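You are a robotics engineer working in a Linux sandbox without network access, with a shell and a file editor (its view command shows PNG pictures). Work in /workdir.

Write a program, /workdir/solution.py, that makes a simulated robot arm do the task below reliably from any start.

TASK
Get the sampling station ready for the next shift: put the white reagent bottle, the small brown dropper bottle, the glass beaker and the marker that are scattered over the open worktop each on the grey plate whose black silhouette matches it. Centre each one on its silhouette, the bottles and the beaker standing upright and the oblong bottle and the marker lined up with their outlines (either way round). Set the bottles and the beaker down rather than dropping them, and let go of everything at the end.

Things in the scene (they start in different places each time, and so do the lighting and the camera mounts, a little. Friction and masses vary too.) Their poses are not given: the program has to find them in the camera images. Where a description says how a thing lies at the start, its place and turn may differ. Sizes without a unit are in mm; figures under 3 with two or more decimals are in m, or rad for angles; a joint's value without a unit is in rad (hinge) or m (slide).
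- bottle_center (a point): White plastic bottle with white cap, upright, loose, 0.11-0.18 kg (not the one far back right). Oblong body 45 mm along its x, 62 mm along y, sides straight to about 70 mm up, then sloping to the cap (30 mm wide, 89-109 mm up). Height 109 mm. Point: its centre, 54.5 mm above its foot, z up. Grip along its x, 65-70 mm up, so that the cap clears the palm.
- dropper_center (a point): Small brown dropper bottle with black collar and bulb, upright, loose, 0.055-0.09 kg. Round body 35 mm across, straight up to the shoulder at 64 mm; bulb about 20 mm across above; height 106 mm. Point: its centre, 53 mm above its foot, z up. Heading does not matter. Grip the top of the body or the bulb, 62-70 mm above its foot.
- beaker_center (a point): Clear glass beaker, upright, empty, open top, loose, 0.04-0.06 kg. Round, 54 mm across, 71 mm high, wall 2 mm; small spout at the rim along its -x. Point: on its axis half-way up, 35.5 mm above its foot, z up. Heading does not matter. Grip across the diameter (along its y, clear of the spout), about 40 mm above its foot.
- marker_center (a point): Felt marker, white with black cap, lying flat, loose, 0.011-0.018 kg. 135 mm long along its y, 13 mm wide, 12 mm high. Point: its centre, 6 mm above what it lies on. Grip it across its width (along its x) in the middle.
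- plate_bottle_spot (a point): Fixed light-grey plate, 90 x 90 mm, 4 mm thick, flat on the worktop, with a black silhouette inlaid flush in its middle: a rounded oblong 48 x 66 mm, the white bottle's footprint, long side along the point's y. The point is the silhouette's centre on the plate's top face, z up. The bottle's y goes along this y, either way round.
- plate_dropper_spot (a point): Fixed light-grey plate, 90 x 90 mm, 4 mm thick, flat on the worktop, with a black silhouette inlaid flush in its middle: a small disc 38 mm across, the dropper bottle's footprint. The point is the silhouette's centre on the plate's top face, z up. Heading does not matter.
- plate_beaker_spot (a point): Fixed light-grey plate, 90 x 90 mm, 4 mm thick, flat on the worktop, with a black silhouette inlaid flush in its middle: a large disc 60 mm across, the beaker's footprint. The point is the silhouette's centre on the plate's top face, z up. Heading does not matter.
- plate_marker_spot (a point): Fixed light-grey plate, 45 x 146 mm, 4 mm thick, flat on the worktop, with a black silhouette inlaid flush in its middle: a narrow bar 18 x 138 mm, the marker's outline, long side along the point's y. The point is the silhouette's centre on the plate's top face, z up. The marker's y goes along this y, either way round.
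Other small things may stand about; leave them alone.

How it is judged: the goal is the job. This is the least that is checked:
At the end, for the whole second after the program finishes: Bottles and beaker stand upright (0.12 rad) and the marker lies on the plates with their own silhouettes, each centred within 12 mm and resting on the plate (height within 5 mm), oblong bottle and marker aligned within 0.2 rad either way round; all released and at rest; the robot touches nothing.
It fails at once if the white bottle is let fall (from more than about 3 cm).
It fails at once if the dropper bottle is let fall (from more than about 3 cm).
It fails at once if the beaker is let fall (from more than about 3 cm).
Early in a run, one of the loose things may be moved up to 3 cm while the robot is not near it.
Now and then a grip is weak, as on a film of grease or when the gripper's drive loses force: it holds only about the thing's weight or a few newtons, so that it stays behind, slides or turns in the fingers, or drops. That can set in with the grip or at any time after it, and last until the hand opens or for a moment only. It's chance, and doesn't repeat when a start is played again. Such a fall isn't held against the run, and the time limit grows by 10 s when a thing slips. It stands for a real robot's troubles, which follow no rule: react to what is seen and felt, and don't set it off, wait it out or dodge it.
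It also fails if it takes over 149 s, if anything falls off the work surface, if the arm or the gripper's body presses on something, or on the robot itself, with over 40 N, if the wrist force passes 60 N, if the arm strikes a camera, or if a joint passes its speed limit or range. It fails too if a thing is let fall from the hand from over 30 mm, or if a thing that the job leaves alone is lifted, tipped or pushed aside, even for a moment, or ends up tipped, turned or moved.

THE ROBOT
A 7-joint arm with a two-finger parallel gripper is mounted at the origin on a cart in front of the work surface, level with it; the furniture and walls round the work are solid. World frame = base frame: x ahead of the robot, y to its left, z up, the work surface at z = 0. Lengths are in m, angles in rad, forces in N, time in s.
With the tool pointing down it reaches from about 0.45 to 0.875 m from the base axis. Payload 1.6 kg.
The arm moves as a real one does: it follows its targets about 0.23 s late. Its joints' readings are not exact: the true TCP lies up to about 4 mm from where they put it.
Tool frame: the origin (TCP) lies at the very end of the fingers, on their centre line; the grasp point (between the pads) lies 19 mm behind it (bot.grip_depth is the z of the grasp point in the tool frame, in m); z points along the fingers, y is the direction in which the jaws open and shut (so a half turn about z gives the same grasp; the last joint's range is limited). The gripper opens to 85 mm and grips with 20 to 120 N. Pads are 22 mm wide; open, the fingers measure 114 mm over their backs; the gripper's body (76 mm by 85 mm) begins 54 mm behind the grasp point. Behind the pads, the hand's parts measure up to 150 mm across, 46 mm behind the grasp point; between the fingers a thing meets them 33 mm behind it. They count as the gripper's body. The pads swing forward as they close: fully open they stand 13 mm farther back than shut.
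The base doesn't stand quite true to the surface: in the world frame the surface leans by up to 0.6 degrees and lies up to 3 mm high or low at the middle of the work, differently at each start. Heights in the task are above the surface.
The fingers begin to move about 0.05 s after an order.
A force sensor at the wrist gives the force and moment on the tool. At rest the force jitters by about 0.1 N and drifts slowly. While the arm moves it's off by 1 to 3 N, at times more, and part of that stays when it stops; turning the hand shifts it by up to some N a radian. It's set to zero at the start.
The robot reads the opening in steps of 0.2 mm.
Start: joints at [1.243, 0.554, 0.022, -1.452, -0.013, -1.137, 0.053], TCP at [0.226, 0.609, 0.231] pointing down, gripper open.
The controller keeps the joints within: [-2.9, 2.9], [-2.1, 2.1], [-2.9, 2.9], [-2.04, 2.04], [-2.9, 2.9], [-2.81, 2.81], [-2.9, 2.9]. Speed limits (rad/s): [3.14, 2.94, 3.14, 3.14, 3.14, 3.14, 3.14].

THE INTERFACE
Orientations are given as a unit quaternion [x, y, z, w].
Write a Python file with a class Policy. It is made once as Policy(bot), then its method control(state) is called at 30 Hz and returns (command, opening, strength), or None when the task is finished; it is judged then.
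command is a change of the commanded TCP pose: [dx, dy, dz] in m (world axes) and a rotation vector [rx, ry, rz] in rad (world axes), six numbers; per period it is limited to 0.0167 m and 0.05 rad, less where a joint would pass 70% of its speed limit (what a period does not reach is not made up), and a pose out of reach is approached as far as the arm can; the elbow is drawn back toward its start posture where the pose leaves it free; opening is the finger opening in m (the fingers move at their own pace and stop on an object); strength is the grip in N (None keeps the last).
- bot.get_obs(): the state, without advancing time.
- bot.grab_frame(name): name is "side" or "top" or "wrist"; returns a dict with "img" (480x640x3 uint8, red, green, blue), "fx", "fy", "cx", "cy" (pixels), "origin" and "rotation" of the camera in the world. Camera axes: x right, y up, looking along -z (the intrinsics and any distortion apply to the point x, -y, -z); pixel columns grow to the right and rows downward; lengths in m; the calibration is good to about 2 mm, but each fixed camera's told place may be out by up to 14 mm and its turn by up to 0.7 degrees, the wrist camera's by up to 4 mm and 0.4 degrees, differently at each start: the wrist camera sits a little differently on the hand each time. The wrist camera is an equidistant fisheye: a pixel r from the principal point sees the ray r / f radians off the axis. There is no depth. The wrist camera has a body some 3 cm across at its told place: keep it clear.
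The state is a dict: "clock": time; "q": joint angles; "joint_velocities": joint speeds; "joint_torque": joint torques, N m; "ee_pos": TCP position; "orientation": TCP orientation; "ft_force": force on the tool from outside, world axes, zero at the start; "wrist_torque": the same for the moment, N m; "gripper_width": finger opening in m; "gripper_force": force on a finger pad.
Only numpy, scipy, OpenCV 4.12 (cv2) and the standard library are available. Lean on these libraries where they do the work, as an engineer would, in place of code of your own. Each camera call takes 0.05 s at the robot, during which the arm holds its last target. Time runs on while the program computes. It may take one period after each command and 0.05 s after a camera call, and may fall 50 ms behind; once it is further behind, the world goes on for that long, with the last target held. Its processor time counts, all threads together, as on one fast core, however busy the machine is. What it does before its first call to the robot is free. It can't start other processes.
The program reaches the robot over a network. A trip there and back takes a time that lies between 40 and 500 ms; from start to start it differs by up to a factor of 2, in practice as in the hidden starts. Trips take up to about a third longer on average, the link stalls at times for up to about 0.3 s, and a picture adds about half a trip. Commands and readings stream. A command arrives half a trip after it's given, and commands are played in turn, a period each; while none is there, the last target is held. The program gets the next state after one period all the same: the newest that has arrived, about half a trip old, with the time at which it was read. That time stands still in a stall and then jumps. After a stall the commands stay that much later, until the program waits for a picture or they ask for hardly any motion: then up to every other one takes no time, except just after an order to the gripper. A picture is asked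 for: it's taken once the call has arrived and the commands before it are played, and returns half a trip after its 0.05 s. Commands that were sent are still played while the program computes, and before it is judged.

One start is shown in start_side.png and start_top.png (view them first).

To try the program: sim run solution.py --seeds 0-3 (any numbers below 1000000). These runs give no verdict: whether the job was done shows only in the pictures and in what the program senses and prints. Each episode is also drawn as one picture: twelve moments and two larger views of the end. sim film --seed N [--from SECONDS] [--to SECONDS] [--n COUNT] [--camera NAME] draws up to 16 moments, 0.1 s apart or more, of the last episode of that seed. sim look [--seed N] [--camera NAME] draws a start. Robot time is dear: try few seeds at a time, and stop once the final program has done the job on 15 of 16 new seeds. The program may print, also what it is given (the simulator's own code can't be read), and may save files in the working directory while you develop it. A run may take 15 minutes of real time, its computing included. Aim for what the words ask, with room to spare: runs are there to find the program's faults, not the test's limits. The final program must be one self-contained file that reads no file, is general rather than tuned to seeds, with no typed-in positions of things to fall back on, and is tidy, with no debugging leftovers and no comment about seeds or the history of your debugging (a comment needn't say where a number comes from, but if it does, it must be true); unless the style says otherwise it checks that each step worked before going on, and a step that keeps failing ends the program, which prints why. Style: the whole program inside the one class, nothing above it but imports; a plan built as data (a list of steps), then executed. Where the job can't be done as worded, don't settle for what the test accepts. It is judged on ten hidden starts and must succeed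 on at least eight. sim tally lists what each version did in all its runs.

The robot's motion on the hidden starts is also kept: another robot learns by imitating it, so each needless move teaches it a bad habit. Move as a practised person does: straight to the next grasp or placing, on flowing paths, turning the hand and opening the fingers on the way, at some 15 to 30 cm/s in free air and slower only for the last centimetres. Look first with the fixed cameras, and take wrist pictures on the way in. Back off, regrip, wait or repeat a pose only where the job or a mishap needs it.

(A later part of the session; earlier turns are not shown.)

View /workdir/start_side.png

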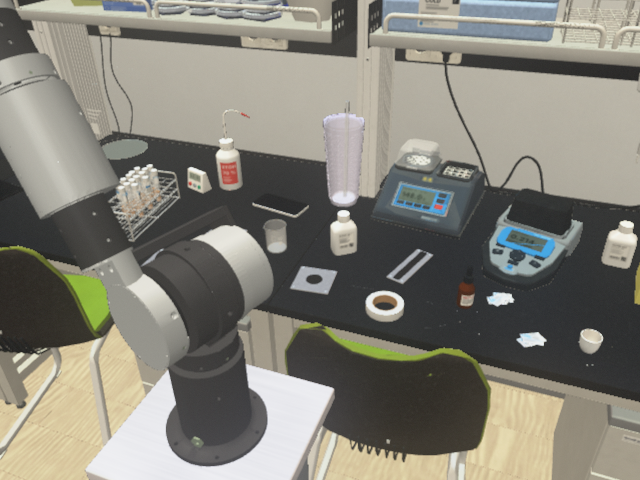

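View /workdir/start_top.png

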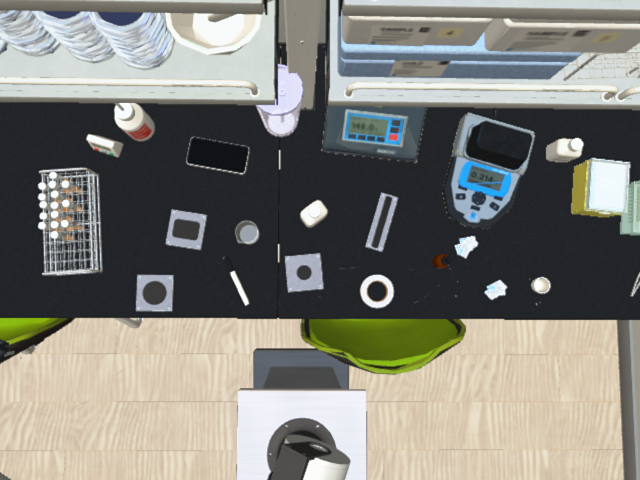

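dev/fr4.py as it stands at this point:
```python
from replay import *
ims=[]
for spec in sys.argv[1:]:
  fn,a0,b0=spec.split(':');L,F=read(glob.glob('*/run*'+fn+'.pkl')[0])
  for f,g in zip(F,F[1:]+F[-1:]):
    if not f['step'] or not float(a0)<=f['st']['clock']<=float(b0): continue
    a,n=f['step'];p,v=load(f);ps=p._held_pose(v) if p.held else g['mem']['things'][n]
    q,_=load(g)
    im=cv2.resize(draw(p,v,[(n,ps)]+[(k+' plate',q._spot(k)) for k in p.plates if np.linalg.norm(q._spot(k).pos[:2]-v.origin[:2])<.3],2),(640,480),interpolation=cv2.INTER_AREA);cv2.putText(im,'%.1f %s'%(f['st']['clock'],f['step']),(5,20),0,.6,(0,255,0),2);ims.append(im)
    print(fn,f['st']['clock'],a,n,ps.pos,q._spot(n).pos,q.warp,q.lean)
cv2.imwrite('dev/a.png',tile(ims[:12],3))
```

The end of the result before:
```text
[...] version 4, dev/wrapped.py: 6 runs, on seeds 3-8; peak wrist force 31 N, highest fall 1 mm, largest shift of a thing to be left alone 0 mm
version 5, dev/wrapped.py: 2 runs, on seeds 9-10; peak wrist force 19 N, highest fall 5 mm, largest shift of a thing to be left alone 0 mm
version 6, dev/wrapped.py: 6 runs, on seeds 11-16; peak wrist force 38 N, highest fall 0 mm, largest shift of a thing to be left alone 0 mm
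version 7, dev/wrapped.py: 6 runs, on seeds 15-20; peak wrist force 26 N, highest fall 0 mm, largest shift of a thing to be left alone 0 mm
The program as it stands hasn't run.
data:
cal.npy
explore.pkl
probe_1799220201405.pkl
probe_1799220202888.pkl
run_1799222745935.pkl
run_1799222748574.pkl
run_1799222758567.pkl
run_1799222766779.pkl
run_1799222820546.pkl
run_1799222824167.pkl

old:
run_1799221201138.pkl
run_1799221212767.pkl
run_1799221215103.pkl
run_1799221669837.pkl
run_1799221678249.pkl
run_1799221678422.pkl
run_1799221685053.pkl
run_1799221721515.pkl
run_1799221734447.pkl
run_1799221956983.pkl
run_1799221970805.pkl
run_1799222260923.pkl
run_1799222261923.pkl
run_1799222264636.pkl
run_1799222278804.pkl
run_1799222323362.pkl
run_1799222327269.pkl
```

```bash
cd /workdir && cat dev/common.py && python dev/fr4.py 748574:0:16 824167:0:40 | cut -c1-150; cd dev; ls
```

View /workdir/dev/a.png

```text
import sys,pickle,glob,time,cv2,numpy as np
sys.path.insert(0,'/workdir')
from solution import Policy
from types import SimpleNamespace as NS
from scipy.spatial.transform import Rotation as R
np.set_printoptions(precision=4,suppress=True,linewidth=200)
class Bot:
    def __init__(s,obs,fr): s.o=obs;s.f=fr
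    def get_obs(s): return s.o
    def grab_frame(s,n): return s.f[n]
def run(g):
    ts=[];t=time.process_time()
    try:
        while True:
            next(g);n=time.process_time();ts.append(n-t);t=n
    except StopIteration as e:
        ts.append(time.process_time()-t);run.ts=np.array(ts);return e.value
def draw(p,view,items,k=2,box=None):
    im=cv2.resize(view.image[...,::-1],None,fx=k,fy=k,interpolation=cv2.INTER_CUBIC)
    for n,pose in items:
        if pose is None: continue
        px=p._outline(view,p.models[n],pose)[1]
        for q in px: cv2.circle(im,tuple(np.int32((q+.5)*k)),max(1,k//2),(0,255,0) if 'plate' in n else (255,0,255),-1)
        a,b=p._project(view,np.array([pose.pos+[0,0,.07*(n=='beaker')],pose.pos+pose.rot@([-.04,0,.07] if n=='beaker' else [0,.067*(n=='marker'),0])]))
        cv2.line(im,tuple(np.int32(a*k)),tuple(np.int32(b*k)),(0,0,255))
        cv2.putText(im,'%s %.2f'%(n[:3],pose.score),tuple(np.int32(a*k)),0,.5,(0,255,255))
    return im if box is None else im[box[1]*k:box[3]*k,box[0]*k:box[2]*k]
def tile(ims,n):
    ims=list(ims)
    while len(ims)%n: ims.append(0*ims[0])
    return np.vstack([np.hstack(ims[i:i+n]) for i in range(0,len(ims),n)])
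748574 1.9583 approach beaker [0.3798 0.3102 0.    ] [ 0.4087 -0.2966  0.004 ] [0. 0. 0. 0.] [0. 0. 0.]
748574 3.5417 grasp beaker [0.3798 0.3102 0.    ] [ 0.4087 -0.2966  0.004 ] [0. 0. 0. 0.] [0. 0. 0.]
748574 7.0083 carry beaker [ 0.4583 -0.2022  0.1352] [ 0.4087 -0.2966  0.004 ] [0. 0. 0. 0.] [0. 0. 0.]
748574 10.7 verify beaker [ 0.4107 -0.2924  0.004 ] [ 0.421  -0.3055  0.004 ] [ 0.0118 -0.0085  0.0006  0.0002] [0. 0. 0.]
748574 11.15 approach beaker [ 0.4092 -0.2932  0.004 ] [ 0.4208 -0.3054  0.004 ] [ 0.0116 -0.0085  0.0006  0.0002] [0. 0. 0.]
748574 12.6667 grasp beaker [ 0.4092 -0.2932  0.004 ] [ 0.4208 -0.3054  0.004 ] [ 0.0116 -0.0085  0.0006  0.0002] [0. 0. 0.]
748574 13.3833 carry beaker [ 0.4077 -0.2917  0.0082] [ 0.4208 -0.3055  0.004 ] [ 0.0117 -0.0086  0.0006  0.0002] [ 0. -0.  0.]
824167 2.6583 approach dropper [ 0.4414  0.2224 -0.0013] [0.4246 0.4006 0.0027] [-0.0124 -0.0178 -0.0016  0.0015] [-0.0012 -0.0001 -0.0005]
824167 4.0417 grasp dropper [ 0.4414  0.2224 -0.0013] [0.4246 0.4006 0.0027] [-0.0124 -0.0178 -0.0016  0.0015] [-0.0012 -0.0001 -0.0005]
824167 5.575 carry dropper [0.4344 0.3096 0.056 ] [0.4244 0.401  0.0033] [-0.0137 -0.0181 -0.0041  0.0031] [-0.0007  0.0001  0.0001]
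824167 7.8917 verify dropper [0.4255 0.404  0.0034] [0.4244 0.401  0.0034] [-0.0137 -0.018  -0.0042  0.0029] [-0.0005  0.0008 -0.    ]
824167 8.925 approach bottle [ 0.5346  0.1374 -0.0014] [ 0.6021 -0.1538  0.0021] [-0.0145 -0.0178 -0.0054  0.003 ] [-0.0016 -0.0015  0.0016]
824167 10.3833 grasp bottle [ 0.5346  0.1374 -0.0014] [ 0.6021 -0.1538  0.0021] [-0.0145 -0.0178 -0.0054  0.003 ] [-0.0016 -0.0015  0.0016]
824167 12.5333 carry bottle [ 0.5822 -0.0645  0.0582] [ 0.6018 -0.1517  0.0023] [-0.014  -0.0162 -0.0039 -0.0008] [-0.0013 -0.0007  0.0017]
824167 15.15 verify bottle [ 0.6015 -0.153   0.0031] [ 0.6019 -0.151   0.0031] [-0.0138 -0.0159 -0.0034 -0.0016] [-0.0008  0.0001  0.0007]
824167 16.2583 approach beaker [ 0.3473 -0.3073 -0.001 ] [ 0.6354 -0.0053  0.0032] [-0.0138 -0.0159 -0.0035 -0.0015] [-0.0008  0.0001  0.0007]
824167 17.7417 grasp beaker [ 0.3473 -0.3073 -0.001 ] [ 0.6354 -0.0053  0.0032] [-0.0138 -0.0159 -0.0035 -0.0015] [-0.0008  0.0001  0.0007]
824167 20.275 carry beaker [ 0.5796 -0.069   0.1395] [ 0.6355 -0.005   0.0031] [-0.0137 -0.0157 -0.0031 -0.0019] [-0.0014  0.0047  0.0026]
824167 22.7833 verify beaker [ 0.641  -0.0003  0.0031] [ 0.6355 -0.005   0.0031] [-0.0137 -0.0157 -0.0031 -0.0019] [-0.0014  0.0047  0.0026]
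824167 23.275 approach beaker [0.6411 0.0006 0.0031] [ 0.6355 -0.005   0.0031] [-0.0137 -0.0157 -0.0032 -0.0019] [-0.0014  0.0047  0.0026]
824167 24.8333 grasp beaker [0.6411 0.0006 0.0031] [ 0.6355 -0.005   0.0031] [-0.0137 -0.0157 -0.0032 -0.0019] [-0.0014  0.0047  0.0026]
824167 25.6833 recover beaker [0.6406 0.0002 0.0027] [ 0.6355 -0.005   0.0031] [-0.0137 -0.0157 -0.0032 -0.0019] [-0.0014  0.0049  0.0027]
824167 28.1083 verify beaker [ 0.6369 -0.005   0.0031] [ 0.6355 -0.0051  0.0031] [-0.0138 -0.0157 -0.0033 -0.0019] [-0.0014  0.0049  0.0027]
824167 28.9583 approach marker [ 0.4241 -0.0484 -0.0021] [0.5815 0.3246 0.0037] [-0.0138 -0.0157 -0.0033 -0.002 ] [-0.0014  0.0049  0.0027]
824167 30.625 grasp marker [ 0.4241 -0.0484 -0.0021] [0.5815 0.3246 0.0037] [-0.0138 -0.0157 -0.0033 -0.002 ] [-0.0014  0.0049  0.0027]
824167 33.025 carry marker [0.5462 0.238  0.0571] [0.5811 0.3252 0.0038] [-0.0138 -0.0156 -0.003  -0.0018] [-0.0014  0.0052  0.003 ]
824167 35.4083 verify marker [0.5839 0.3253 0.004 ] [0.581  0.3253 0.004 ] [-0.0138 -0.0156 -0.003  -0.0018] [-0.0013  0.0052  0.0031]
824167 35.7667 inspect dropper [0.4255 0.404  0.0034] [0.4244 0.401  0.0034] [-0.0138 -0.0156 -0.003  -0.0018] [-0.0013  0.0052  0.0031]
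a.png
an1.py
b.png
bundle.py
cal.py
common.py
explore.py
f.png
facet.py
fk.py
fr2.py
fr3.py
fr4.py
frames.py
geo.py
go.sh
m0.png
m1.png
m2.png
m3.png
o.png
peaks.py
plot.py
probe.py
rec.py
replay.py
shape.py
shape2.py
show.py
t_all.py
t_f.py
t_held.py
t_m.py
t_sight.py
t_top.py
t_w.py
topple.py
ts.png
wrapped.py
z.py
```

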